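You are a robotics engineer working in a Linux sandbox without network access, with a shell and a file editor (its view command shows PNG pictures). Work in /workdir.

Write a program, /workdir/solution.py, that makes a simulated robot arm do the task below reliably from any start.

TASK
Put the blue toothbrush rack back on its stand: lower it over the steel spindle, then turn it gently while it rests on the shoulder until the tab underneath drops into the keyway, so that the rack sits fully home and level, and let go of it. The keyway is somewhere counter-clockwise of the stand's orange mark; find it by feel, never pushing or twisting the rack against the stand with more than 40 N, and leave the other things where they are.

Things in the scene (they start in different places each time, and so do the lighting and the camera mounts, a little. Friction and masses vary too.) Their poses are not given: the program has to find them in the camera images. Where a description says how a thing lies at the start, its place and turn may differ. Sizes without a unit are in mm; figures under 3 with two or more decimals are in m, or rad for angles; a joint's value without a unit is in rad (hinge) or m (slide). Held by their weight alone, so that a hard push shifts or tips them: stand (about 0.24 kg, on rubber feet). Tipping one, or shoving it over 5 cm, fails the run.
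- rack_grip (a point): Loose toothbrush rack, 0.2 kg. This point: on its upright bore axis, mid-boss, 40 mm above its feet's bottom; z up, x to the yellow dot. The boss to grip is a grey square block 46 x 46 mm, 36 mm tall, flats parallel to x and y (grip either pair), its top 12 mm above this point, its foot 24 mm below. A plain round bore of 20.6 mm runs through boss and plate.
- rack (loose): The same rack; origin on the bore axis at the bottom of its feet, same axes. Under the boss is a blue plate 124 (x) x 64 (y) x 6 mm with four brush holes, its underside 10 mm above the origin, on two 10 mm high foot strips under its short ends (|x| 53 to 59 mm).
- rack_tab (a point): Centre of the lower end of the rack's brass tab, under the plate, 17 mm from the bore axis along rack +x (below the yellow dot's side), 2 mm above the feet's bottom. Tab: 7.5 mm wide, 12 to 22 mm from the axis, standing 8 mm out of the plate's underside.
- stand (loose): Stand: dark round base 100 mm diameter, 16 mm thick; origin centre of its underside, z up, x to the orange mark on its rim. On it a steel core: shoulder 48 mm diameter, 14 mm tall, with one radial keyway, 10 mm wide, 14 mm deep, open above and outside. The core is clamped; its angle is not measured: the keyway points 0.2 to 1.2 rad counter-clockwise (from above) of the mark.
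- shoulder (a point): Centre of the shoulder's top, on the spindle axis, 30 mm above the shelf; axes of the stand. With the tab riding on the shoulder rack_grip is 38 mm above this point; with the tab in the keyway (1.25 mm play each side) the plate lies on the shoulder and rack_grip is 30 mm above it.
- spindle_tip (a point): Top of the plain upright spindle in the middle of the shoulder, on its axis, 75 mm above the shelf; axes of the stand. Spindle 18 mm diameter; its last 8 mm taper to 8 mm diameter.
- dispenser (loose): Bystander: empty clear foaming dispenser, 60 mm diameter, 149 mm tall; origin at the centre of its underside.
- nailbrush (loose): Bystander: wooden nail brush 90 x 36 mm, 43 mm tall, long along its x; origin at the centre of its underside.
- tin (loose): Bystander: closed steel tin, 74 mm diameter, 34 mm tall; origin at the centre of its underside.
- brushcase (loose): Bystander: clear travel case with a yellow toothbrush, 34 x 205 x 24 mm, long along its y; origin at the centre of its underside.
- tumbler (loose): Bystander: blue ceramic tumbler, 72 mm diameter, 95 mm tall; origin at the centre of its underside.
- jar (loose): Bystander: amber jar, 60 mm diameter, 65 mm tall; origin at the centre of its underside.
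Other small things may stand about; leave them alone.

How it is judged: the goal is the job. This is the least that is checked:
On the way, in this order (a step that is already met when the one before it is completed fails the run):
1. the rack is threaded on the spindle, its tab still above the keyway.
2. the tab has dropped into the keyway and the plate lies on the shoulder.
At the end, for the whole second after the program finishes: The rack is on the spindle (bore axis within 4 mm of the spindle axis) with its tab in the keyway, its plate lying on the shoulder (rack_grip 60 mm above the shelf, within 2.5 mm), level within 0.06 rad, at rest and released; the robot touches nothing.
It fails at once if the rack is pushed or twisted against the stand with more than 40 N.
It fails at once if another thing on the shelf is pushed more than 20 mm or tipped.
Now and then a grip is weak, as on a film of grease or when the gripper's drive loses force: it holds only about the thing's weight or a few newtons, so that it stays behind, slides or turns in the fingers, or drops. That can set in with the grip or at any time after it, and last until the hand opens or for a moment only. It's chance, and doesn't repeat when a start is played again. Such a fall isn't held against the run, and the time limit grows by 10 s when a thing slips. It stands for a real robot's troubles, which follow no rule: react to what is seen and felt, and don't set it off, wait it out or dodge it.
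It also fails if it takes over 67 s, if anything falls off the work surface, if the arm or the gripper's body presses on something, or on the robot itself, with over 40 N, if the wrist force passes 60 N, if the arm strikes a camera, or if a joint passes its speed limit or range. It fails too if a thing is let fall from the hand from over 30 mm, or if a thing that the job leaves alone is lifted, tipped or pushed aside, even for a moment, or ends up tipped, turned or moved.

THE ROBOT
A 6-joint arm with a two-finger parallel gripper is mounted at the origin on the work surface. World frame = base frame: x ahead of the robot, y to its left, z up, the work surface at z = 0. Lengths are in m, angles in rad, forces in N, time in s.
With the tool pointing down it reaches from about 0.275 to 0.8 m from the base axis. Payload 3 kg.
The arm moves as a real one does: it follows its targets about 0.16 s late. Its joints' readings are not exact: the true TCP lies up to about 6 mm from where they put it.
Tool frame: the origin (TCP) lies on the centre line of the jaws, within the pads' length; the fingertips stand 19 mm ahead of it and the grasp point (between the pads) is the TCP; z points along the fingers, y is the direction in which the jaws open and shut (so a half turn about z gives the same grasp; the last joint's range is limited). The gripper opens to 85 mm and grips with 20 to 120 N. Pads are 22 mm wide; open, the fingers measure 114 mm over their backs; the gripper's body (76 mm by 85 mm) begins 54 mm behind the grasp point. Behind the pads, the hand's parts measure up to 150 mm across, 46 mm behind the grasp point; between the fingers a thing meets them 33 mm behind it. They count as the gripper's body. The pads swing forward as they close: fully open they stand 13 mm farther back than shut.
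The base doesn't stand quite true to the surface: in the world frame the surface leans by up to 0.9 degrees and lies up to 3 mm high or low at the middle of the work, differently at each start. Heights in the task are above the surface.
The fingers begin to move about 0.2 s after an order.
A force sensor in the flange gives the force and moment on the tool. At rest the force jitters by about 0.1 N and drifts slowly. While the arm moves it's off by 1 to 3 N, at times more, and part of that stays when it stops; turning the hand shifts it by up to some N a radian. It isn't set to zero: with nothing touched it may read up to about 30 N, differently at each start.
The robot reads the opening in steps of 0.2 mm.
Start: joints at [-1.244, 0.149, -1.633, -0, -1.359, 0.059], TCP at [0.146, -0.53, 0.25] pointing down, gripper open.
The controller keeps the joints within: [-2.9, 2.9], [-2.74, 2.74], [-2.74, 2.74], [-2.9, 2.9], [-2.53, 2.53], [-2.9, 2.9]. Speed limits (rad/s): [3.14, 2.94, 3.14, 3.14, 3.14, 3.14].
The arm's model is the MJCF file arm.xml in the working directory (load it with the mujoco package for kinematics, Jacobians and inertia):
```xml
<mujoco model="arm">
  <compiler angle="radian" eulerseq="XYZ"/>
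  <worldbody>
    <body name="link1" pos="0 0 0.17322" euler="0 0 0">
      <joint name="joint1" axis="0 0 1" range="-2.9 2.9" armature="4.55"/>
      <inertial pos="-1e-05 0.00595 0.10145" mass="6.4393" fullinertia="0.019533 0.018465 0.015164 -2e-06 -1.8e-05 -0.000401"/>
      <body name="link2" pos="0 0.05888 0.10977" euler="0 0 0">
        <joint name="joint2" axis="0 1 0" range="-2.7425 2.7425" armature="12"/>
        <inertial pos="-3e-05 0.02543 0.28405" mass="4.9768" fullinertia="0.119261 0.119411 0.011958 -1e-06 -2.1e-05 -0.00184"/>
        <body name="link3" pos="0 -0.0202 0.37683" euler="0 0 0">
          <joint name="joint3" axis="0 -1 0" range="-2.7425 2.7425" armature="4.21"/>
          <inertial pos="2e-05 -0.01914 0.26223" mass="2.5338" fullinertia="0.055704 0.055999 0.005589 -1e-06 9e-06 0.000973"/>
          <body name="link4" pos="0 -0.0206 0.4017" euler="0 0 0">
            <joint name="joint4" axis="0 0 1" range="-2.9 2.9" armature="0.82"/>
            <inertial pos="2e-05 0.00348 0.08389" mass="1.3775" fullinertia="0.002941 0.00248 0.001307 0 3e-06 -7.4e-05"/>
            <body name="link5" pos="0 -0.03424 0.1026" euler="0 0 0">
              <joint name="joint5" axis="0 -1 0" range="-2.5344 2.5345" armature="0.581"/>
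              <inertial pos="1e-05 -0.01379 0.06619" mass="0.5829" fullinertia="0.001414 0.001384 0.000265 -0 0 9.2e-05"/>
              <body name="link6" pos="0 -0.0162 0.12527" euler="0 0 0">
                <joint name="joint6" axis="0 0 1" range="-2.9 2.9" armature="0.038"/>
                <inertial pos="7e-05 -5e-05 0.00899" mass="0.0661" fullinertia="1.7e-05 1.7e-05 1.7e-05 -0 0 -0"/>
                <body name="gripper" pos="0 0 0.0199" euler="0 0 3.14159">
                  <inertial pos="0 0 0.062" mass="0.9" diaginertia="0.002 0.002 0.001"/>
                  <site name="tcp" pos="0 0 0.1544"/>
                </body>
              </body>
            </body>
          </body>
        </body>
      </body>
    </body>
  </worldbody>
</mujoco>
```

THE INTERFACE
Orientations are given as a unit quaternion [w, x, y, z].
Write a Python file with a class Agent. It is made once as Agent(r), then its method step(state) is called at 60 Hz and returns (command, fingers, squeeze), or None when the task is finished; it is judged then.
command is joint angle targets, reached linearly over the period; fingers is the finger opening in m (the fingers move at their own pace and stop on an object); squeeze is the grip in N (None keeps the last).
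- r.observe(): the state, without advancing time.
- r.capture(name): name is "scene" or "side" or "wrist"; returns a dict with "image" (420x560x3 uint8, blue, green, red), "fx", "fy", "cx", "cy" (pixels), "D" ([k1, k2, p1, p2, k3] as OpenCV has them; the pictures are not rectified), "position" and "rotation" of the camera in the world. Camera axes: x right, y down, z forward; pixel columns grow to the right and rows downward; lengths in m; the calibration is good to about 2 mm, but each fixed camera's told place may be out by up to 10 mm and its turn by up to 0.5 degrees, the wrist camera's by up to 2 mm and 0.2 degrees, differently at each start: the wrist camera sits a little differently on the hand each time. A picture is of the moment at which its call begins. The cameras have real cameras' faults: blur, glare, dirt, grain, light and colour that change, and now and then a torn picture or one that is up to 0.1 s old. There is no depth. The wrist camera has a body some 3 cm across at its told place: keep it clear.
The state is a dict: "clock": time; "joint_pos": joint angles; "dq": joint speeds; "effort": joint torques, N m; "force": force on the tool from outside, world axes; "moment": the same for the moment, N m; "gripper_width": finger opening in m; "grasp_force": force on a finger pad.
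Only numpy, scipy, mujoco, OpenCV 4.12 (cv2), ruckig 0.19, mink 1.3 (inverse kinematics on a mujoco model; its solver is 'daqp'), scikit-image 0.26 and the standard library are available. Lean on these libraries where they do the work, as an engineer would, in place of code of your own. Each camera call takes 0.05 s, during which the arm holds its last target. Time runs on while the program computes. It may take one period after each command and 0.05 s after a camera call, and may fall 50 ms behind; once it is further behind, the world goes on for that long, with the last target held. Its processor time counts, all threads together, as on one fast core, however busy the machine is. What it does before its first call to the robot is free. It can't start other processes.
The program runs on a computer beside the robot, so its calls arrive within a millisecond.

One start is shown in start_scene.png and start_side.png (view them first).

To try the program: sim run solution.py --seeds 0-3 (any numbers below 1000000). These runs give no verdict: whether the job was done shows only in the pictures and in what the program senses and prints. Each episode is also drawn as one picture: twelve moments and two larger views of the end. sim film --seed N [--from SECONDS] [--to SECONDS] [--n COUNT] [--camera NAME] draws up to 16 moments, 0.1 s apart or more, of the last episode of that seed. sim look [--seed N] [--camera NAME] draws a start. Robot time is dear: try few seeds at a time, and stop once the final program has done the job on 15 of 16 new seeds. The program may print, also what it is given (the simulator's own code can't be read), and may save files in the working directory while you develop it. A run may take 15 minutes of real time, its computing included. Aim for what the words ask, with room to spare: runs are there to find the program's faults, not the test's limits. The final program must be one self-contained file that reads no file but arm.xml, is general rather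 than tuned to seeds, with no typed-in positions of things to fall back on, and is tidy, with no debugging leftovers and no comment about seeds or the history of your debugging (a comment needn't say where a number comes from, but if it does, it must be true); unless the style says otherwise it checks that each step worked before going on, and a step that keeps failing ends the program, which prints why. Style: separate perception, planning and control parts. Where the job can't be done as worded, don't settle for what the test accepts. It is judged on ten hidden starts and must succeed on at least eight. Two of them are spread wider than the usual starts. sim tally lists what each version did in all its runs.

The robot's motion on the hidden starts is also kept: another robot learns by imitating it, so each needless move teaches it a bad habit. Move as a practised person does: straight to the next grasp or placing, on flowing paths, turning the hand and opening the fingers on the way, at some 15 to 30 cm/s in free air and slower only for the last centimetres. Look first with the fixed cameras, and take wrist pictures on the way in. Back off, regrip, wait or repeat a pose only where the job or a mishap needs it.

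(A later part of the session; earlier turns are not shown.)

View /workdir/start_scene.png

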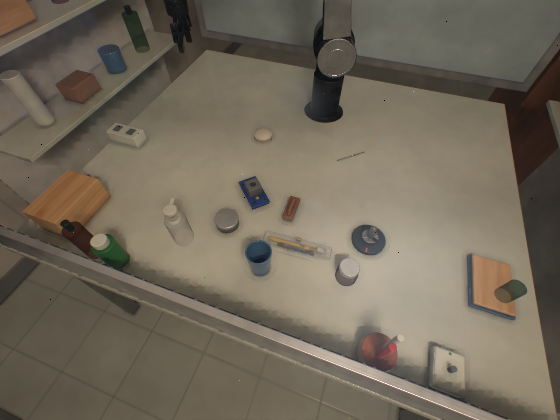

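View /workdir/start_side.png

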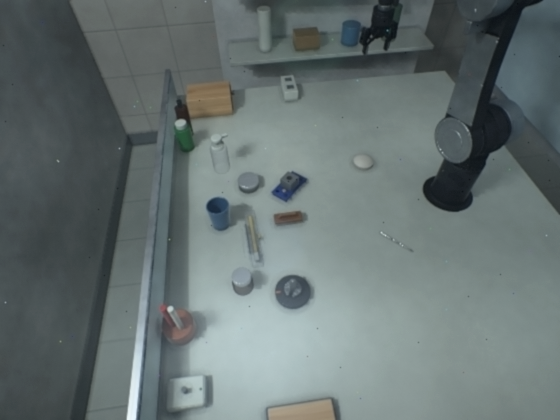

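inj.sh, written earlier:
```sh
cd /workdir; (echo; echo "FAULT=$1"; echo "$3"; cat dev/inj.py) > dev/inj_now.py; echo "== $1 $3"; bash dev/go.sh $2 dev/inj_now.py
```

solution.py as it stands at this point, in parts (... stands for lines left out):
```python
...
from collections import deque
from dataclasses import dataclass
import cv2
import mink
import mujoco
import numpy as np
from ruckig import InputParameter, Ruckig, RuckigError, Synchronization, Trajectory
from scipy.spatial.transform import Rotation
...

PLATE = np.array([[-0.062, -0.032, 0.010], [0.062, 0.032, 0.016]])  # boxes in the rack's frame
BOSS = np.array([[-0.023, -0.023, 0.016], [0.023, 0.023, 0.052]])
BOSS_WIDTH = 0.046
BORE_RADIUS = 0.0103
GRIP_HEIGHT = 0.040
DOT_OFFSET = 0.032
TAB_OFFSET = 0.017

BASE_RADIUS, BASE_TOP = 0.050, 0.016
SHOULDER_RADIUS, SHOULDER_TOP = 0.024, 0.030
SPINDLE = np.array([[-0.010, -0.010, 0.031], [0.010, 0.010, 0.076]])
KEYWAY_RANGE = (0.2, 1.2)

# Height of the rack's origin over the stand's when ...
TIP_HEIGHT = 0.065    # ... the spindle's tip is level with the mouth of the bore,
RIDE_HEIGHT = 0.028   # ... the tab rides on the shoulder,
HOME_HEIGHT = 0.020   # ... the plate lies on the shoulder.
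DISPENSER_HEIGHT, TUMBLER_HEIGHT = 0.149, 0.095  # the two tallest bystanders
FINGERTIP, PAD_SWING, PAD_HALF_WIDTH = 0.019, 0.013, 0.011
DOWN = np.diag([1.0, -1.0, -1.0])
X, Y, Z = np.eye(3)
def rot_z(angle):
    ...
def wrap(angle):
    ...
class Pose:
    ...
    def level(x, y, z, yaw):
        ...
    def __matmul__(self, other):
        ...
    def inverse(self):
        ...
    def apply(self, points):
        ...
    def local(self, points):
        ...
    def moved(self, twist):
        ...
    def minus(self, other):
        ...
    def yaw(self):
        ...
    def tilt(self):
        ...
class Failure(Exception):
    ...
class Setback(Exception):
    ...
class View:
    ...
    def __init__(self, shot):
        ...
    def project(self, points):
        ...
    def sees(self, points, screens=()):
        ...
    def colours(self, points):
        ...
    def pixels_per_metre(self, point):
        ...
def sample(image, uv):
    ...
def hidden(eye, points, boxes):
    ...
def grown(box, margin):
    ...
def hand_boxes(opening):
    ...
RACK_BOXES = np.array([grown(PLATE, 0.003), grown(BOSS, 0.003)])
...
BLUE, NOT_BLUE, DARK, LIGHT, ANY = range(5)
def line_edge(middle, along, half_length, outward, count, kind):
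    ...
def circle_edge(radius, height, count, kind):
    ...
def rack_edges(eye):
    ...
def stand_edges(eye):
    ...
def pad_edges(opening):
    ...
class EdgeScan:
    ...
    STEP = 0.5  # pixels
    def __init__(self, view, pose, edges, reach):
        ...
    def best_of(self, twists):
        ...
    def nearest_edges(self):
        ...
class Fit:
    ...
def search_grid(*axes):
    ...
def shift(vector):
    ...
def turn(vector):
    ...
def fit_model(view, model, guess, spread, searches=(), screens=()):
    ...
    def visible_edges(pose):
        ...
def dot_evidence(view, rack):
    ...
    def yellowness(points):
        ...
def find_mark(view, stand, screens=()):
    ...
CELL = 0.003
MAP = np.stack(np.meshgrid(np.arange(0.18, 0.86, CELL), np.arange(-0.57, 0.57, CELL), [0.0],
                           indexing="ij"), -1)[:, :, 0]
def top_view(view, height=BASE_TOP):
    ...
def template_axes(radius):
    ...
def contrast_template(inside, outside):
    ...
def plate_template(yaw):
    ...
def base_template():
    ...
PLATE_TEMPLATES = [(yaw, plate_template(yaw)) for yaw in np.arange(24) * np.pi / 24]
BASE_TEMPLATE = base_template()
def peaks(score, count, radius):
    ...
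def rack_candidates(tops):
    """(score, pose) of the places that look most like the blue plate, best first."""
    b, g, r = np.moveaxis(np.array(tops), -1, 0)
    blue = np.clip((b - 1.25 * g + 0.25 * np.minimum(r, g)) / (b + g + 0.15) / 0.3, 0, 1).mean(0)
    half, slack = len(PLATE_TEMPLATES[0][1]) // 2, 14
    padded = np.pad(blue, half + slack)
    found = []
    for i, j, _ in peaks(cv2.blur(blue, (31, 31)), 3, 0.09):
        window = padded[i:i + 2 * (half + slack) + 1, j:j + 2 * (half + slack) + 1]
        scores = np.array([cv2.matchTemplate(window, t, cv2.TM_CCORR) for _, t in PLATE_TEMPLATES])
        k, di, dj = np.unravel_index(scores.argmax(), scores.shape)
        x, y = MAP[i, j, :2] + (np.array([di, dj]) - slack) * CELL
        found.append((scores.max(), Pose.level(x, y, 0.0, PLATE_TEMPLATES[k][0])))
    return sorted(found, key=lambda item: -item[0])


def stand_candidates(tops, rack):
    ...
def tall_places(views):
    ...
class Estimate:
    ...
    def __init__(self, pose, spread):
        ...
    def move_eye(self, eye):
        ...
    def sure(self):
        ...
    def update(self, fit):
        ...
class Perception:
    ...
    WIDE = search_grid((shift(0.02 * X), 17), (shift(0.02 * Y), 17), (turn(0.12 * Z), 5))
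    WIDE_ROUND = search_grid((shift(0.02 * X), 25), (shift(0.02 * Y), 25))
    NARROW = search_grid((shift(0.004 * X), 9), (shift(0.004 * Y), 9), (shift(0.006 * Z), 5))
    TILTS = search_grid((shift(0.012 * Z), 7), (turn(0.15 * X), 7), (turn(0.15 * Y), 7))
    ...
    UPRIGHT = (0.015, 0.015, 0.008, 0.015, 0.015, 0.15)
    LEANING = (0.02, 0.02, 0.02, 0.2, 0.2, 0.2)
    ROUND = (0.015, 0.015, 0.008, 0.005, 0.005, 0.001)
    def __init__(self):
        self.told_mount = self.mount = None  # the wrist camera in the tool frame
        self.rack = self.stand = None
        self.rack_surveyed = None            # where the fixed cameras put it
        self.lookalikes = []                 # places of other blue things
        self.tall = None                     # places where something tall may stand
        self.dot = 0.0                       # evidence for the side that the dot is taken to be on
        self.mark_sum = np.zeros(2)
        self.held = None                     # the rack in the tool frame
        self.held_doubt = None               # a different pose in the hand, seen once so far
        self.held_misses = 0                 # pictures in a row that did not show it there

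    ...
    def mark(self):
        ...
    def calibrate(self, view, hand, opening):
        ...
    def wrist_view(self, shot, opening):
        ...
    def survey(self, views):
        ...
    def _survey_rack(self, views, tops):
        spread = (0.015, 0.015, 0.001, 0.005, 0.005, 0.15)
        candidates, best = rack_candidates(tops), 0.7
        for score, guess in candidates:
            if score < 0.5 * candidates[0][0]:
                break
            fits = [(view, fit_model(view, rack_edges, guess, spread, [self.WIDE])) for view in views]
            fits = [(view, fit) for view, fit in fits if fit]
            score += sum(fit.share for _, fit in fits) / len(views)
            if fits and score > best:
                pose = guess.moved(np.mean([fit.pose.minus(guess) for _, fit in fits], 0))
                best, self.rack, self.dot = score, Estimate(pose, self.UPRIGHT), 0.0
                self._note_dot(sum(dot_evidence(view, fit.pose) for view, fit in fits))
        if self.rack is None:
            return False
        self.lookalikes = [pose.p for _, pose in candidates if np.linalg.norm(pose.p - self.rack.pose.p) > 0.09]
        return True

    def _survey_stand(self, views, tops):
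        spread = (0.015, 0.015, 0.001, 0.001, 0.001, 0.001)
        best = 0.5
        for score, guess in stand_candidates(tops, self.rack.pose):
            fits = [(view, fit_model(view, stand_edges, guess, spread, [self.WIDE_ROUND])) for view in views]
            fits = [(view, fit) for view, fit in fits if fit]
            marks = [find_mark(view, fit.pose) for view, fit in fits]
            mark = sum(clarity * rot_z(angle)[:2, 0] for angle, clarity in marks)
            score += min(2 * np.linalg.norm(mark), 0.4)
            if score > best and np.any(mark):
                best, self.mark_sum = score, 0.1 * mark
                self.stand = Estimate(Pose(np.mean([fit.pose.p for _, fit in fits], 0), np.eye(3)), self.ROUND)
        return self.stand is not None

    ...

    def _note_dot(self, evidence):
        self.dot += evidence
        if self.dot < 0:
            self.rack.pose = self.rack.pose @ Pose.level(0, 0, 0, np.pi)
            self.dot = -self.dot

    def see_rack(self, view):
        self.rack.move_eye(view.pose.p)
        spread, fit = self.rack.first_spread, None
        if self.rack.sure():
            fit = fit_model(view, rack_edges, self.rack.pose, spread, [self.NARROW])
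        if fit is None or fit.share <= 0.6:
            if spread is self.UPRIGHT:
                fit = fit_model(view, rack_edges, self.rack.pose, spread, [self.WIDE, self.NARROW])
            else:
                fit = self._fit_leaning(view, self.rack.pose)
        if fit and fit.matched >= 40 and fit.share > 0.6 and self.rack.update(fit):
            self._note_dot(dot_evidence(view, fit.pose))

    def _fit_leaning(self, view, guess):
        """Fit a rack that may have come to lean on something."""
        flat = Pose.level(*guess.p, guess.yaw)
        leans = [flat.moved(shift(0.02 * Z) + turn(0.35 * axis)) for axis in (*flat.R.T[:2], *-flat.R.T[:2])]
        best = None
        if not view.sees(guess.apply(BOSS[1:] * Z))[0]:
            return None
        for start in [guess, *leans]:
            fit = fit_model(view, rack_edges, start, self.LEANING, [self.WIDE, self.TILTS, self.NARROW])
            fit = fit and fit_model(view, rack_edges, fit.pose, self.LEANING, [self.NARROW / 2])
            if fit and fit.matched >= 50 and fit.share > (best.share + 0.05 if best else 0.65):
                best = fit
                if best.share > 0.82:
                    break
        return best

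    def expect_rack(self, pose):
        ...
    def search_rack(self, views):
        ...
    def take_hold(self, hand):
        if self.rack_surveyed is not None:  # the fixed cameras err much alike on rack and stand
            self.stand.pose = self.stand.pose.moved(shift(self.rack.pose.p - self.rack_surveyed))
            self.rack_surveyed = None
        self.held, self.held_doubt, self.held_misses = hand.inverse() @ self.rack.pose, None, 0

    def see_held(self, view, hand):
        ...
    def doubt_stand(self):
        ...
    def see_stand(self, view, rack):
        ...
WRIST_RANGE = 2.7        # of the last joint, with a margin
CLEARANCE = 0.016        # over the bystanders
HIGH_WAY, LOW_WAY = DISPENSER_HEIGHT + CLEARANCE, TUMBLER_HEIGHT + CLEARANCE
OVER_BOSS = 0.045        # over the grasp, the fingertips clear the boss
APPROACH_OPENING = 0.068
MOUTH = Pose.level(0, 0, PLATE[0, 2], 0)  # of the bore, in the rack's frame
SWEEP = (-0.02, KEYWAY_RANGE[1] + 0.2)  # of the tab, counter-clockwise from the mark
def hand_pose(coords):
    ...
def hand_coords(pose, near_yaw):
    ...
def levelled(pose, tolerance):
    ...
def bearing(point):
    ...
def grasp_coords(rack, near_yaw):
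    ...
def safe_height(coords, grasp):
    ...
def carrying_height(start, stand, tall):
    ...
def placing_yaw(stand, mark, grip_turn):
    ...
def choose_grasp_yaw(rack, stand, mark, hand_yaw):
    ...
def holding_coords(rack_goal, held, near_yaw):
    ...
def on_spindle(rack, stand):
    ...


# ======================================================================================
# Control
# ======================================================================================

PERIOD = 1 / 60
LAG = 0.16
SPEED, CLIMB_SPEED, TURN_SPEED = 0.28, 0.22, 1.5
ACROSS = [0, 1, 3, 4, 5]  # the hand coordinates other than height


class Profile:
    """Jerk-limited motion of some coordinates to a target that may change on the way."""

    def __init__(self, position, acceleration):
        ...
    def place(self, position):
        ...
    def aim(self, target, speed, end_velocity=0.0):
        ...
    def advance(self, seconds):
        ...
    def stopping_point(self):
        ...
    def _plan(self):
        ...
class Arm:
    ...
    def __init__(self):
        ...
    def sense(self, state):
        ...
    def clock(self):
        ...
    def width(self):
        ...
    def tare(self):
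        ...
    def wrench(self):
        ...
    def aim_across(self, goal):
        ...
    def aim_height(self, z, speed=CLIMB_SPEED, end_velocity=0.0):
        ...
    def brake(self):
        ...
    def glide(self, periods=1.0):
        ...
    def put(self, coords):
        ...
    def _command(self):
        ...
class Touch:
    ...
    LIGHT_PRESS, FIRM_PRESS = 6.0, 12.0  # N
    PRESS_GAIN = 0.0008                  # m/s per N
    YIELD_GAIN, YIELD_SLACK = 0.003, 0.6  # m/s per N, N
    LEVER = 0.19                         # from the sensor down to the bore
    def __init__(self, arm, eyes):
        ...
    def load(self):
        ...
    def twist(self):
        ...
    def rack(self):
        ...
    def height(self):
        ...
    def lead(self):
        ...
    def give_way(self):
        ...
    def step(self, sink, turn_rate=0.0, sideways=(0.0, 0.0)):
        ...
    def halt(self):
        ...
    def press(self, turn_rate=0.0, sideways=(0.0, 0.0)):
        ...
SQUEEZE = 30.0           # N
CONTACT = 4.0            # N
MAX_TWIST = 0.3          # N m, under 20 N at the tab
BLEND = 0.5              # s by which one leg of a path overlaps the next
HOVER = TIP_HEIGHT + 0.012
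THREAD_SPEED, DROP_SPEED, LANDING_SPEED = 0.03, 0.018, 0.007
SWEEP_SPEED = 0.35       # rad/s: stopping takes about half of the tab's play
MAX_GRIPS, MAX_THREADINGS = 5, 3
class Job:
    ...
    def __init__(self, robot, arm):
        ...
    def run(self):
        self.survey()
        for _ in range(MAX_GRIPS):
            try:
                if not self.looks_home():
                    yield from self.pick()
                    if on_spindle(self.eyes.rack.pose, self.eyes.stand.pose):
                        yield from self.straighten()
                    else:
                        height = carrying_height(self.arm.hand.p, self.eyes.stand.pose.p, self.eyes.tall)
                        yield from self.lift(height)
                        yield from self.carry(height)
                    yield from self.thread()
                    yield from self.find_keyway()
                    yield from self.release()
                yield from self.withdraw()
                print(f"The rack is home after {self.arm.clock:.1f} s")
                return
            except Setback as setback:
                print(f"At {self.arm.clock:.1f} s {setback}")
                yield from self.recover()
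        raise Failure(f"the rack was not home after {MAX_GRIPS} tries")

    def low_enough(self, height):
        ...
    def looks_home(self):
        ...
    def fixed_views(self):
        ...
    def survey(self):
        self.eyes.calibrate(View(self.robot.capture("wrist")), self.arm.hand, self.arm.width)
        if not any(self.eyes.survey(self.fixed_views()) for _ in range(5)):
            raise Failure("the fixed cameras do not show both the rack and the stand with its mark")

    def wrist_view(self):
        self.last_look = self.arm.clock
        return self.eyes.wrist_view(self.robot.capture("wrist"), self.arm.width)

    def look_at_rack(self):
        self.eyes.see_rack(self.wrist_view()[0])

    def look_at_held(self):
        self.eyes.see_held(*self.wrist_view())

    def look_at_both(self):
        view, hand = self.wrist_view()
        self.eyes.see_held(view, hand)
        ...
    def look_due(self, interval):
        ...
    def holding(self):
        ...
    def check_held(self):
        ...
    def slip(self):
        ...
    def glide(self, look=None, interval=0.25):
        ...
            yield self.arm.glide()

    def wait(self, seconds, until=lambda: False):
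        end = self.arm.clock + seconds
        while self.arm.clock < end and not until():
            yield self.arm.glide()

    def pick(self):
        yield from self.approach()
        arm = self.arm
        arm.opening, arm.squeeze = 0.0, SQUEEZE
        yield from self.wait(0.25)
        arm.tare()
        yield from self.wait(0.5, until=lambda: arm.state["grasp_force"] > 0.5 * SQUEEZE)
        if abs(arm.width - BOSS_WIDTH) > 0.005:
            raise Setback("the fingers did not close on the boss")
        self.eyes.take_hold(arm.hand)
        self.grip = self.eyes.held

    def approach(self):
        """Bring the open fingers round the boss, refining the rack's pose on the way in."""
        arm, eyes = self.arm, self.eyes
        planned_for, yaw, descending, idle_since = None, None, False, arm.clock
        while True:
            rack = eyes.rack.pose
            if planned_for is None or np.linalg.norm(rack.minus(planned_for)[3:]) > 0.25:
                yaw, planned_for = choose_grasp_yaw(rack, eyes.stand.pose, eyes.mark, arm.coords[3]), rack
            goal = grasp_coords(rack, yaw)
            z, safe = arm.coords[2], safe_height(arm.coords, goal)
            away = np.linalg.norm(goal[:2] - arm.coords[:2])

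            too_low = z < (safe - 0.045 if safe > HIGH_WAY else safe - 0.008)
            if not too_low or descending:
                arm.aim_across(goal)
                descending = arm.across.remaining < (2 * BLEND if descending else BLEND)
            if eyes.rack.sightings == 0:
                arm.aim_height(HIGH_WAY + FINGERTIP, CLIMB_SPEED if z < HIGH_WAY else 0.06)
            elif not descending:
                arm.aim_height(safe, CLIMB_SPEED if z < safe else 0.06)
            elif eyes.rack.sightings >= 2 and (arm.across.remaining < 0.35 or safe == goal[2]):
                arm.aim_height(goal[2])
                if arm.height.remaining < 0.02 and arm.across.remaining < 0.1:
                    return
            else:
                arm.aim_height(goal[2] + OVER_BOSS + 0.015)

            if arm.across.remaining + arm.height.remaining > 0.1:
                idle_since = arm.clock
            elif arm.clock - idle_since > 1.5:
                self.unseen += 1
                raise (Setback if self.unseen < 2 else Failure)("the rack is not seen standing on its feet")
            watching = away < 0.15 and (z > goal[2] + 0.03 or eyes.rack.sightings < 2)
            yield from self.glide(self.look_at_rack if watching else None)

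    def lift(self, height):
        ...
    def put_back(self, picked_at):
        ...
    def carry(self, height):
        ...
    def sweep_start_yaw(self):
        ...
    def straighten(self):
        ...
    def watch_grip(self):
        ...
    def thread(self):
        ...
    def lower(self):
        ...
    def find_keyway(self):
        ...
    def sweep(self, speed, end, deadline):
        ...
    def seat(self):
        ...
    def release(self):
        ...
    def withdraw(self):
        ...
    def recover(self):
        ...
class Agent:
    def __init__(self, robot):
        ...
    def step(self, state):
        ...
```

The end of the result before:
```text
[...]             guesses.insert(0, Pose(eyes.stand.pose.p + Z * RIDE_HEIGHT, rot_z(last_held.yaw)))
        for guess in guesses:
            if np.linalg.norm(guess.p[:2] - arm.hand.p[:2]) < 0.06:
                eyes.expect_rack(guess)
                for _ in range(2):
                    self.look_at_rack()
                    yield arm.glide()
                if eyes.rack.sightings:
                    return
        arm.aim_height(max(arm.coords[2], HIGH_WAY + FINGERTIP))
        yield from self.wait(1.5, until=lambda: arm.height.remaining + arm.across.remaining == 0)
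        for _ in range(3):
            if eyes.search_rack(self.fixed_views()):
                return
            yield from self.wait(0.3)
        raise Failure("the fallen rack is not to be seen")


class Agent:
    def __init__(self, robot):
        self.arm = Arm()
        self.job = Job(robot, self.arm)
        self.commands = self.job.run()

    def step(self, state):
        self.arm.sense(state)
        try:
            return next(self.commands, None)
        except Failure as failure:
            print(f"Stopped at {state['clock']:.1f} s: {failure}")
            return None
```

```bash
cd /workdir; python - <<'E'
s=open('solution.py').read()
def rep(a,b,n=1):
    global s
    assert s.count(a)==n,(s.count(a),a)
    s=s.replace(a,b)
rep("TAB_OFFSET = 0.017\n","")
rep("""            mark = sum(clarity * rot_z(angle)[:2, 0] for angle, clarity in marks)
""","""            mark = sum((clarity * rot_z(angle)[:2, 0] for angle, clarity in marks), np.zeros(2))
""")
rep("if score > best and np.any(mark):","if fits and score > best:")
rep("""        self.mark_sum = np.zeros(2)
""","""        self.mark_sum = np.zeros(2)          # weighted sum of the directions in which the mark was seen
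""")
rep("""        if self.rack_surveyed is not None:  # the fixed cameras err much alike on rack and stand
""","""        if self.rack_surveyed is not None and self.stand.sightings == 0:
            # The fixed cameras err much alike on rack and stand.
""")
rep("do not show both the rack and the stand with its mark","do not show both the rack and the stand")
rep("""        self.survey()
        for _ in range(MAX_GRIPS):""","""        self.survey()
        if not self.eyes.mark_sum.any():
            yield from self.inspect_stand()
        for _ in range(MAX_GRIPS):""")
rep("""    def look_at_held(self):""","""    def look_at_stand(self):
        self.eyes.see_stand(self.wrist_view()[0], self.eyes.rack.pose)

    def look_at_held(self):""")
rep("""    def pick(self):
""","""    def inspect_stand(self):
        \"\"\"Head for the stand until the wrist camera shows the mark that the fixed cameras missed.\"\"\"
        arm, stand = self.arm, self.eyes.stand.pose.p
        arm.aim_across(np.array([*stand, arm.coords[3], 0.0, 0.0]))
        arm.aim_height(HIGH_WAY + FINGERTIP, GLIDE_SPEED)
        deadline = arm.clock + arm.across.remaining + 1.5
        while not self.eyes.mark_sum.any():
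            if arm.clock > deadline:
                raise Failure("no camera shows the stand's orange mark")
            yield from self.glide(self.look_at_stand if arm.across.remaining < 1.0 else None)

    def pick(self):
        \"\"\"Grip the boss. The sensor is zeroed while the fingers are still about to close.\"\"\"
""")
rep("else 0.06)","else GLIDE_SPEED)",2)
rep("SPEED, CLIMB_SPEED, TURN_SPEED = 0.28, 0.22, 1.5\n","SPEED, CLIMB_SPEED, GLIDE_SPEED = 0.28, 0.22, 0.06  # m/s: across, up or down, sinking while crossing\nTURN_SPEED = 1.5  # rad/s\n")
rep("LAG = 0.16\n","")
rep("(31, 31)), 3, 0.09)","(31, 31)), 4, 0.09)")
rep("""    def see_rack(self, view):
""","""    def see_rack(self, view):
        \"\"\"Refine the rack's pose, and the side that its dot is on, from a wrist picture.\"\"\"
""")
rep("""        flat = Pose.level(*guess.p, guess.yaw)
        leans = [flat.moved(shift(0.02 * Z) + turn(0.35 * axis)) for axis in (*flat.R.T[:2], *-flat.R.T[:2])]
        best = None
        if not view.sees(guess.apply(BOSS[1:] * Z))[0]:
            return None
""","""        if not view.sees(guess.apply(BOSS[1:] * Z))[0]:
            return None
        flat = Pose.level(*guess.p, guess.yaw)
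        leans = [flat.moved(shift(0.02 * Z) + turn(0.35 * axis)) for axis in (*flat.R.T[:2], *-flat.R.T[:2])]
        best = None
""")
open('solution.py','w').write(s)
import ast,re,collections
names=collections.Counter(re.findall(r'[A-Za-z_]\w*',s));t=ast.parse(s)
defs=[n.name for n in ast.walk(t) if isinstance(n,(ast.FunctionDef,ast.ClassDef))]+[n.id for n in ast.walk(t) if isinstance(n,ast.Name) and isinstance(n.ctx,ast.Store)]+[n.attr for n in ast.walk(t) if isinstance(n,ast.Attribute) and isinstance(n.ctx,ast.Store)]
print('used once:',{d for d in defs if names[d]<2},max(map(len,s.split('\n'))),len(s.split('\n')))
E
bash dev/inj.sh "('none',0,0,0)" 21 "
_sv=Job.survey
def sv(s):
    _sv(s); s.eyes.mark_sum=np.zeros(2)
Job.survey=sv"; sed -n 1,60p solution.py; sed -n '690,800p' solution.py
```

```text
used once: {'max_jerk', 'Agent', '__matmul__'} 114 1403
== ('none',0,0,0) 
_sv=Job.survey
def sv(s):
    _sv(s); s.eyes.mark_sum=np.zeros(2)
Job.survey=sv
seed 21: ran (19.0 s, 0.05 s of it while the program computed)
  peaks : {'wrist_N': 13.71, 'joint_speed': 0.24}
    At 5.8 s the rack slipped out of the fingers
    The rack is home after 17.7 s
      k -1.57 maxF 10.7 Mxy 0.42 Mz 0.06 ride 27.9 drop 7.8 rack-stand [-0.5  0.5 20.1] tilt 0.021 key 0.80
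    log e96e5 inspect_stand@0.0 approach@2.1 pick@4.8 lift@5.2 release@5.8 recover@6.4 approach@6.6 pick@7.7 lift@8.1 carry@8.8 lower@10.9 sweep@13.3 seat@15.9 release@16.7 withdraw@16.9 run@17.7
1 run
"""Put the toothbrush rack back on its stand and find the keyway by feel.

Perception  finds rack and stand with the fixed cameras, then fits their edges in wrist pictures.
Planning    picks the grasp and turns rack poses into hand poses.
Control     makes smooth motion and the force-guided moves on the spindle.
Job         runs the steps, checks each one and recovers from a slipping grip.
"""
from collections import deque
from dataclasses import dataclass

import cv2
import mink
import mujoco
import numpy as np
from ruckig import InputParameter, Ruckig, RuckigError, Synchronization, Trajectory
from scipy.spatial.transform import Rotation

cv2.setNumThreads(1)

# ======================================================================================
# Geometry (m, rad)
# ======================================================================================

PLATE = np.array([[-0.062, -0.032, 0.010], [0.062, 0.032, 0.016]])  # boxes in the rack's frame
BOSS = np.array([[-0.023, -0.023, 0.016], [0.023, 0.023, 0.052]])
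BOSS_WIDTH = 0.046
BORE_RADIUS = 0.0103
GRIP_HEIGHT = 0.040
DOT_OFFSET = 0.032

BASE_RADIUS, BASE_TOP = 0.050, 0.016
SHOULDER_RADIUS, SHOULDER_TOP = 0.024, 0.030
SPINDLE = np.array([[-0.010, -0.010, 0.031], [0.010, 0.010, 0.076]])
KEYWAY_RANGE = (0.2, 1.2)

# Height of the rack's origin over the stand's when ...
TIP_HEIGHT = 0.065    # ... the spindle's tip is level with the mouth of the bore,
RIDE_HEIGHT = 0.028   # ... the tab rides on the shoulder,
HOME_HEIGHT = 0.020   # ... the plate lies on the shoulder.

DISPENSER_HEIGHT, TUMBLER_HEIGHT = 0.149, 0.095  # the two tallest bystanders
FINGERTIP, PAD_SWING, PAD_HALF_WIDTH = 0.019, 0.013, 0.011

DOWN = np.diag([1.0, -1.0, -1.0])
X, Y, Z = np.eye(3)


def rot_z(angle):
    c, s = np.cos(angle), np.sin(angle)
    return np.array([[c, -s, 0.0], [s, c, 0.0], [0.0, 0.0, 1.0]])


def wrap(angle):
    return (angle + np.pi) % (2 * np.pi) - np.pi


@dataclass
class Pose:
    p: np.ndarray
    R: np.ndarray
# ======================================================================================

WRIST_RANGE = 2.7        # of the last joint, with a margin
CLEARANCE = 0.016        # over the bystanders
HIGH_WAY, LOW_WAY = DISPENSER_HEIGHT + CLEARANCE, TUMBLER_HEIGHT + CLEARANCE
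OVER_BOSS = 0.045        # over the grasp, the fingertips clear the boss
APPROACH_OPENING = 0.068
MOUTH = Pose.level(0, 0, PLATE[0, 2], 0)  # of the bore, in the rack's frame
SWEEP = (-0.02, KEYWAY_RANGE[1] + 0.2)  # of the tab, counter-clockwise from the mark


def hand_pose(coords):
    """Hand coordinates are x, y, z, the yaw (not wrapped) and two tilts from pointing down."""
    tilt = cv2.Rodrigues(np.array([coords[4], coords[5], 0.0]))[0]
    return Pose(np.array(coords[:3]), rot_z(coords[3]) @ tilt @ DOWN)


def hand_coords(pose, near_yaw):
    w, x, y, z = Rotation.from_matrix(pose.R @ DOWN).as_quat(scalar_first=True)
    yaw = near_yaw + wrap(2 * np.arctan2(z, w) - near_yaw)
    tilt = Rotation.from_matrix(rot_z(-yaw) @ pose.R @ DOWN).as_rotvec()
    return np.array([*pose.p, yaw, *tilt[:2]])


def levelled(pose, tolerance):
    """The pose without its tilt, if that is no more than the cameras' error."""
    if pose.tilt > tolerance:
        return pose
    return Pose(pose.p, rot_z(pose.yaw) @ (DOWN if pose.R[2, 2] < 0 else np.eye(3)))


def bearing(point):
    return np.arctan2(point[1], point[0])


def grasp_coords(rack, near_yaw):
    """The hand on the pair of the boss's flats that is nearest to a yaw."""
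    quarters = np.round(wrap(near_yaw - rack.yaw) / (np.pi / 2))
    grasp = rack @ Pose(Z * GRIP_HEIGHT, rot_z(quarters * np.pi / 2) @ DOWN)
    return hand_coords(levelled(grasp, 0.05), near_yaw)


def safe_height(coords, grasp):
    """How high the open hand has to be to move from where it is to over a grasp."""
    away, turning = np.linalg.norm(grasp[:2] - coords[:2]), abs(grasp[3] - coords[3])
    if away < 0.007 and turning < 0.12:
        return grasp[2]
    if away < 0.03 and turning < 0.5:
        return grasp[2] + OVER_BOSS
    return HIGH_WAY + FINGERTIP


def carrying_height(start, stand, tall):
    """Height for the rack's feet: the low way, unless something tall may stand beside the path."""
    way = stand[:2] - start[:2]
    along = np.clip((tall - start[:2]) @ way / max(way @ way, 1e-9), 0, 1)
    beside = np.linalg.norm(tall - start[:2] - along[:, None] * way, axis=1) < 0.12
    at_ends = np.minimum(*(np.linalg.norm(tall - end[:2], axis=1) for end in (start, stand))) < 0.1
    return stand[2] + (HIGH_WAY if np.any(beside & ~at_ends) else LOW_WAY)


def placing_yaw(stand, mark, grip_turn):
    """The hand's yaw with the tab at the start of the sweep; None if the wrist can't finish it."""
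    middle = bearing(stand.p) + wrap(mark + grip_turn + np.mean(SWEEP) - bearing(stand.p))
    half = (SWEEP[1] - SWEEP[0]) / 2
    return middle - half if abs(middle - bearing(stand.p)) + half < WRIST_RANGE else None


def choose_grasp_yaw(rack, stand, mark, hand_yaw):
    """The grasp that needs the least turning and leaves the wrist room for the sweep."""
    options = []
    for quarters in range(4):
        pick = bearing(rack.p) + wrap(rack.yaw + quarters * np.pi / 2 - bearing(rack.p))
        place = placing_yaw(stand, mark, quarters * np.pi / 2)
        if place is not None and abs(pick - bearing(rack.p)) < WRIST_RANGE:
            cost = 0.5 * abs(pick - hand_yaw) + abs(place - pick)
            if not on_spindle(rack, stand):
                hides_stand = quarters % 2 == 0  # the plate's long end is then under the camera
                jaw_slope = abs(rack.R[2, 1 - quarters % 2])
                cost += 1.2 * hides_stand + 15 * max(jaw_slope - 0.05, 0)
            options.append((cost, pick))
    return min(options)[1]


def holding_coords(rack_goal, held, near_yaw):
    """The hand that brings the held rack to a pose. The mouth of the bore is put exactly."""
    return hand_coords(rack_goal @ MOUTH @ levelled(held @ MOUTH, 0.035).inverse(), near_yaw)


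def on_spindle(rack, stand):
    return np.linalg.norm(rack.p[:2] - stand.p[:2]) < 0.008 and rack.p[2] - stand.p[2] < TIP_HEIGHT - 0.01


# ======================================================================================
# Control
# ======================================================================================

PERIOD = 1 / 60
SPEED, CLIMB_SPEED, GLIDE_SPEED = 0.28, 0.22, 0.06  # m/s: across, up or down, sinking while crossing
TURN_SPEED = 1.5  # rad/s
ACROSS = [0, 1, 3, 4, 5]  # the hand coordinates other than height


class Profile:
    """Jerk-limited motion of some coordinates to a target that may change on the way."""

    def __init__(self, position, acceleration):
        self.ruckig, self.path = Ruckig(len(position)), Trajectory(len(position))
        self.input = InputParameter(len(position))
        self.input.max_velocity = self.input.max_acceleration = acceleration
        self.input.max_jerk = [6 * a for a in acceleration]
```

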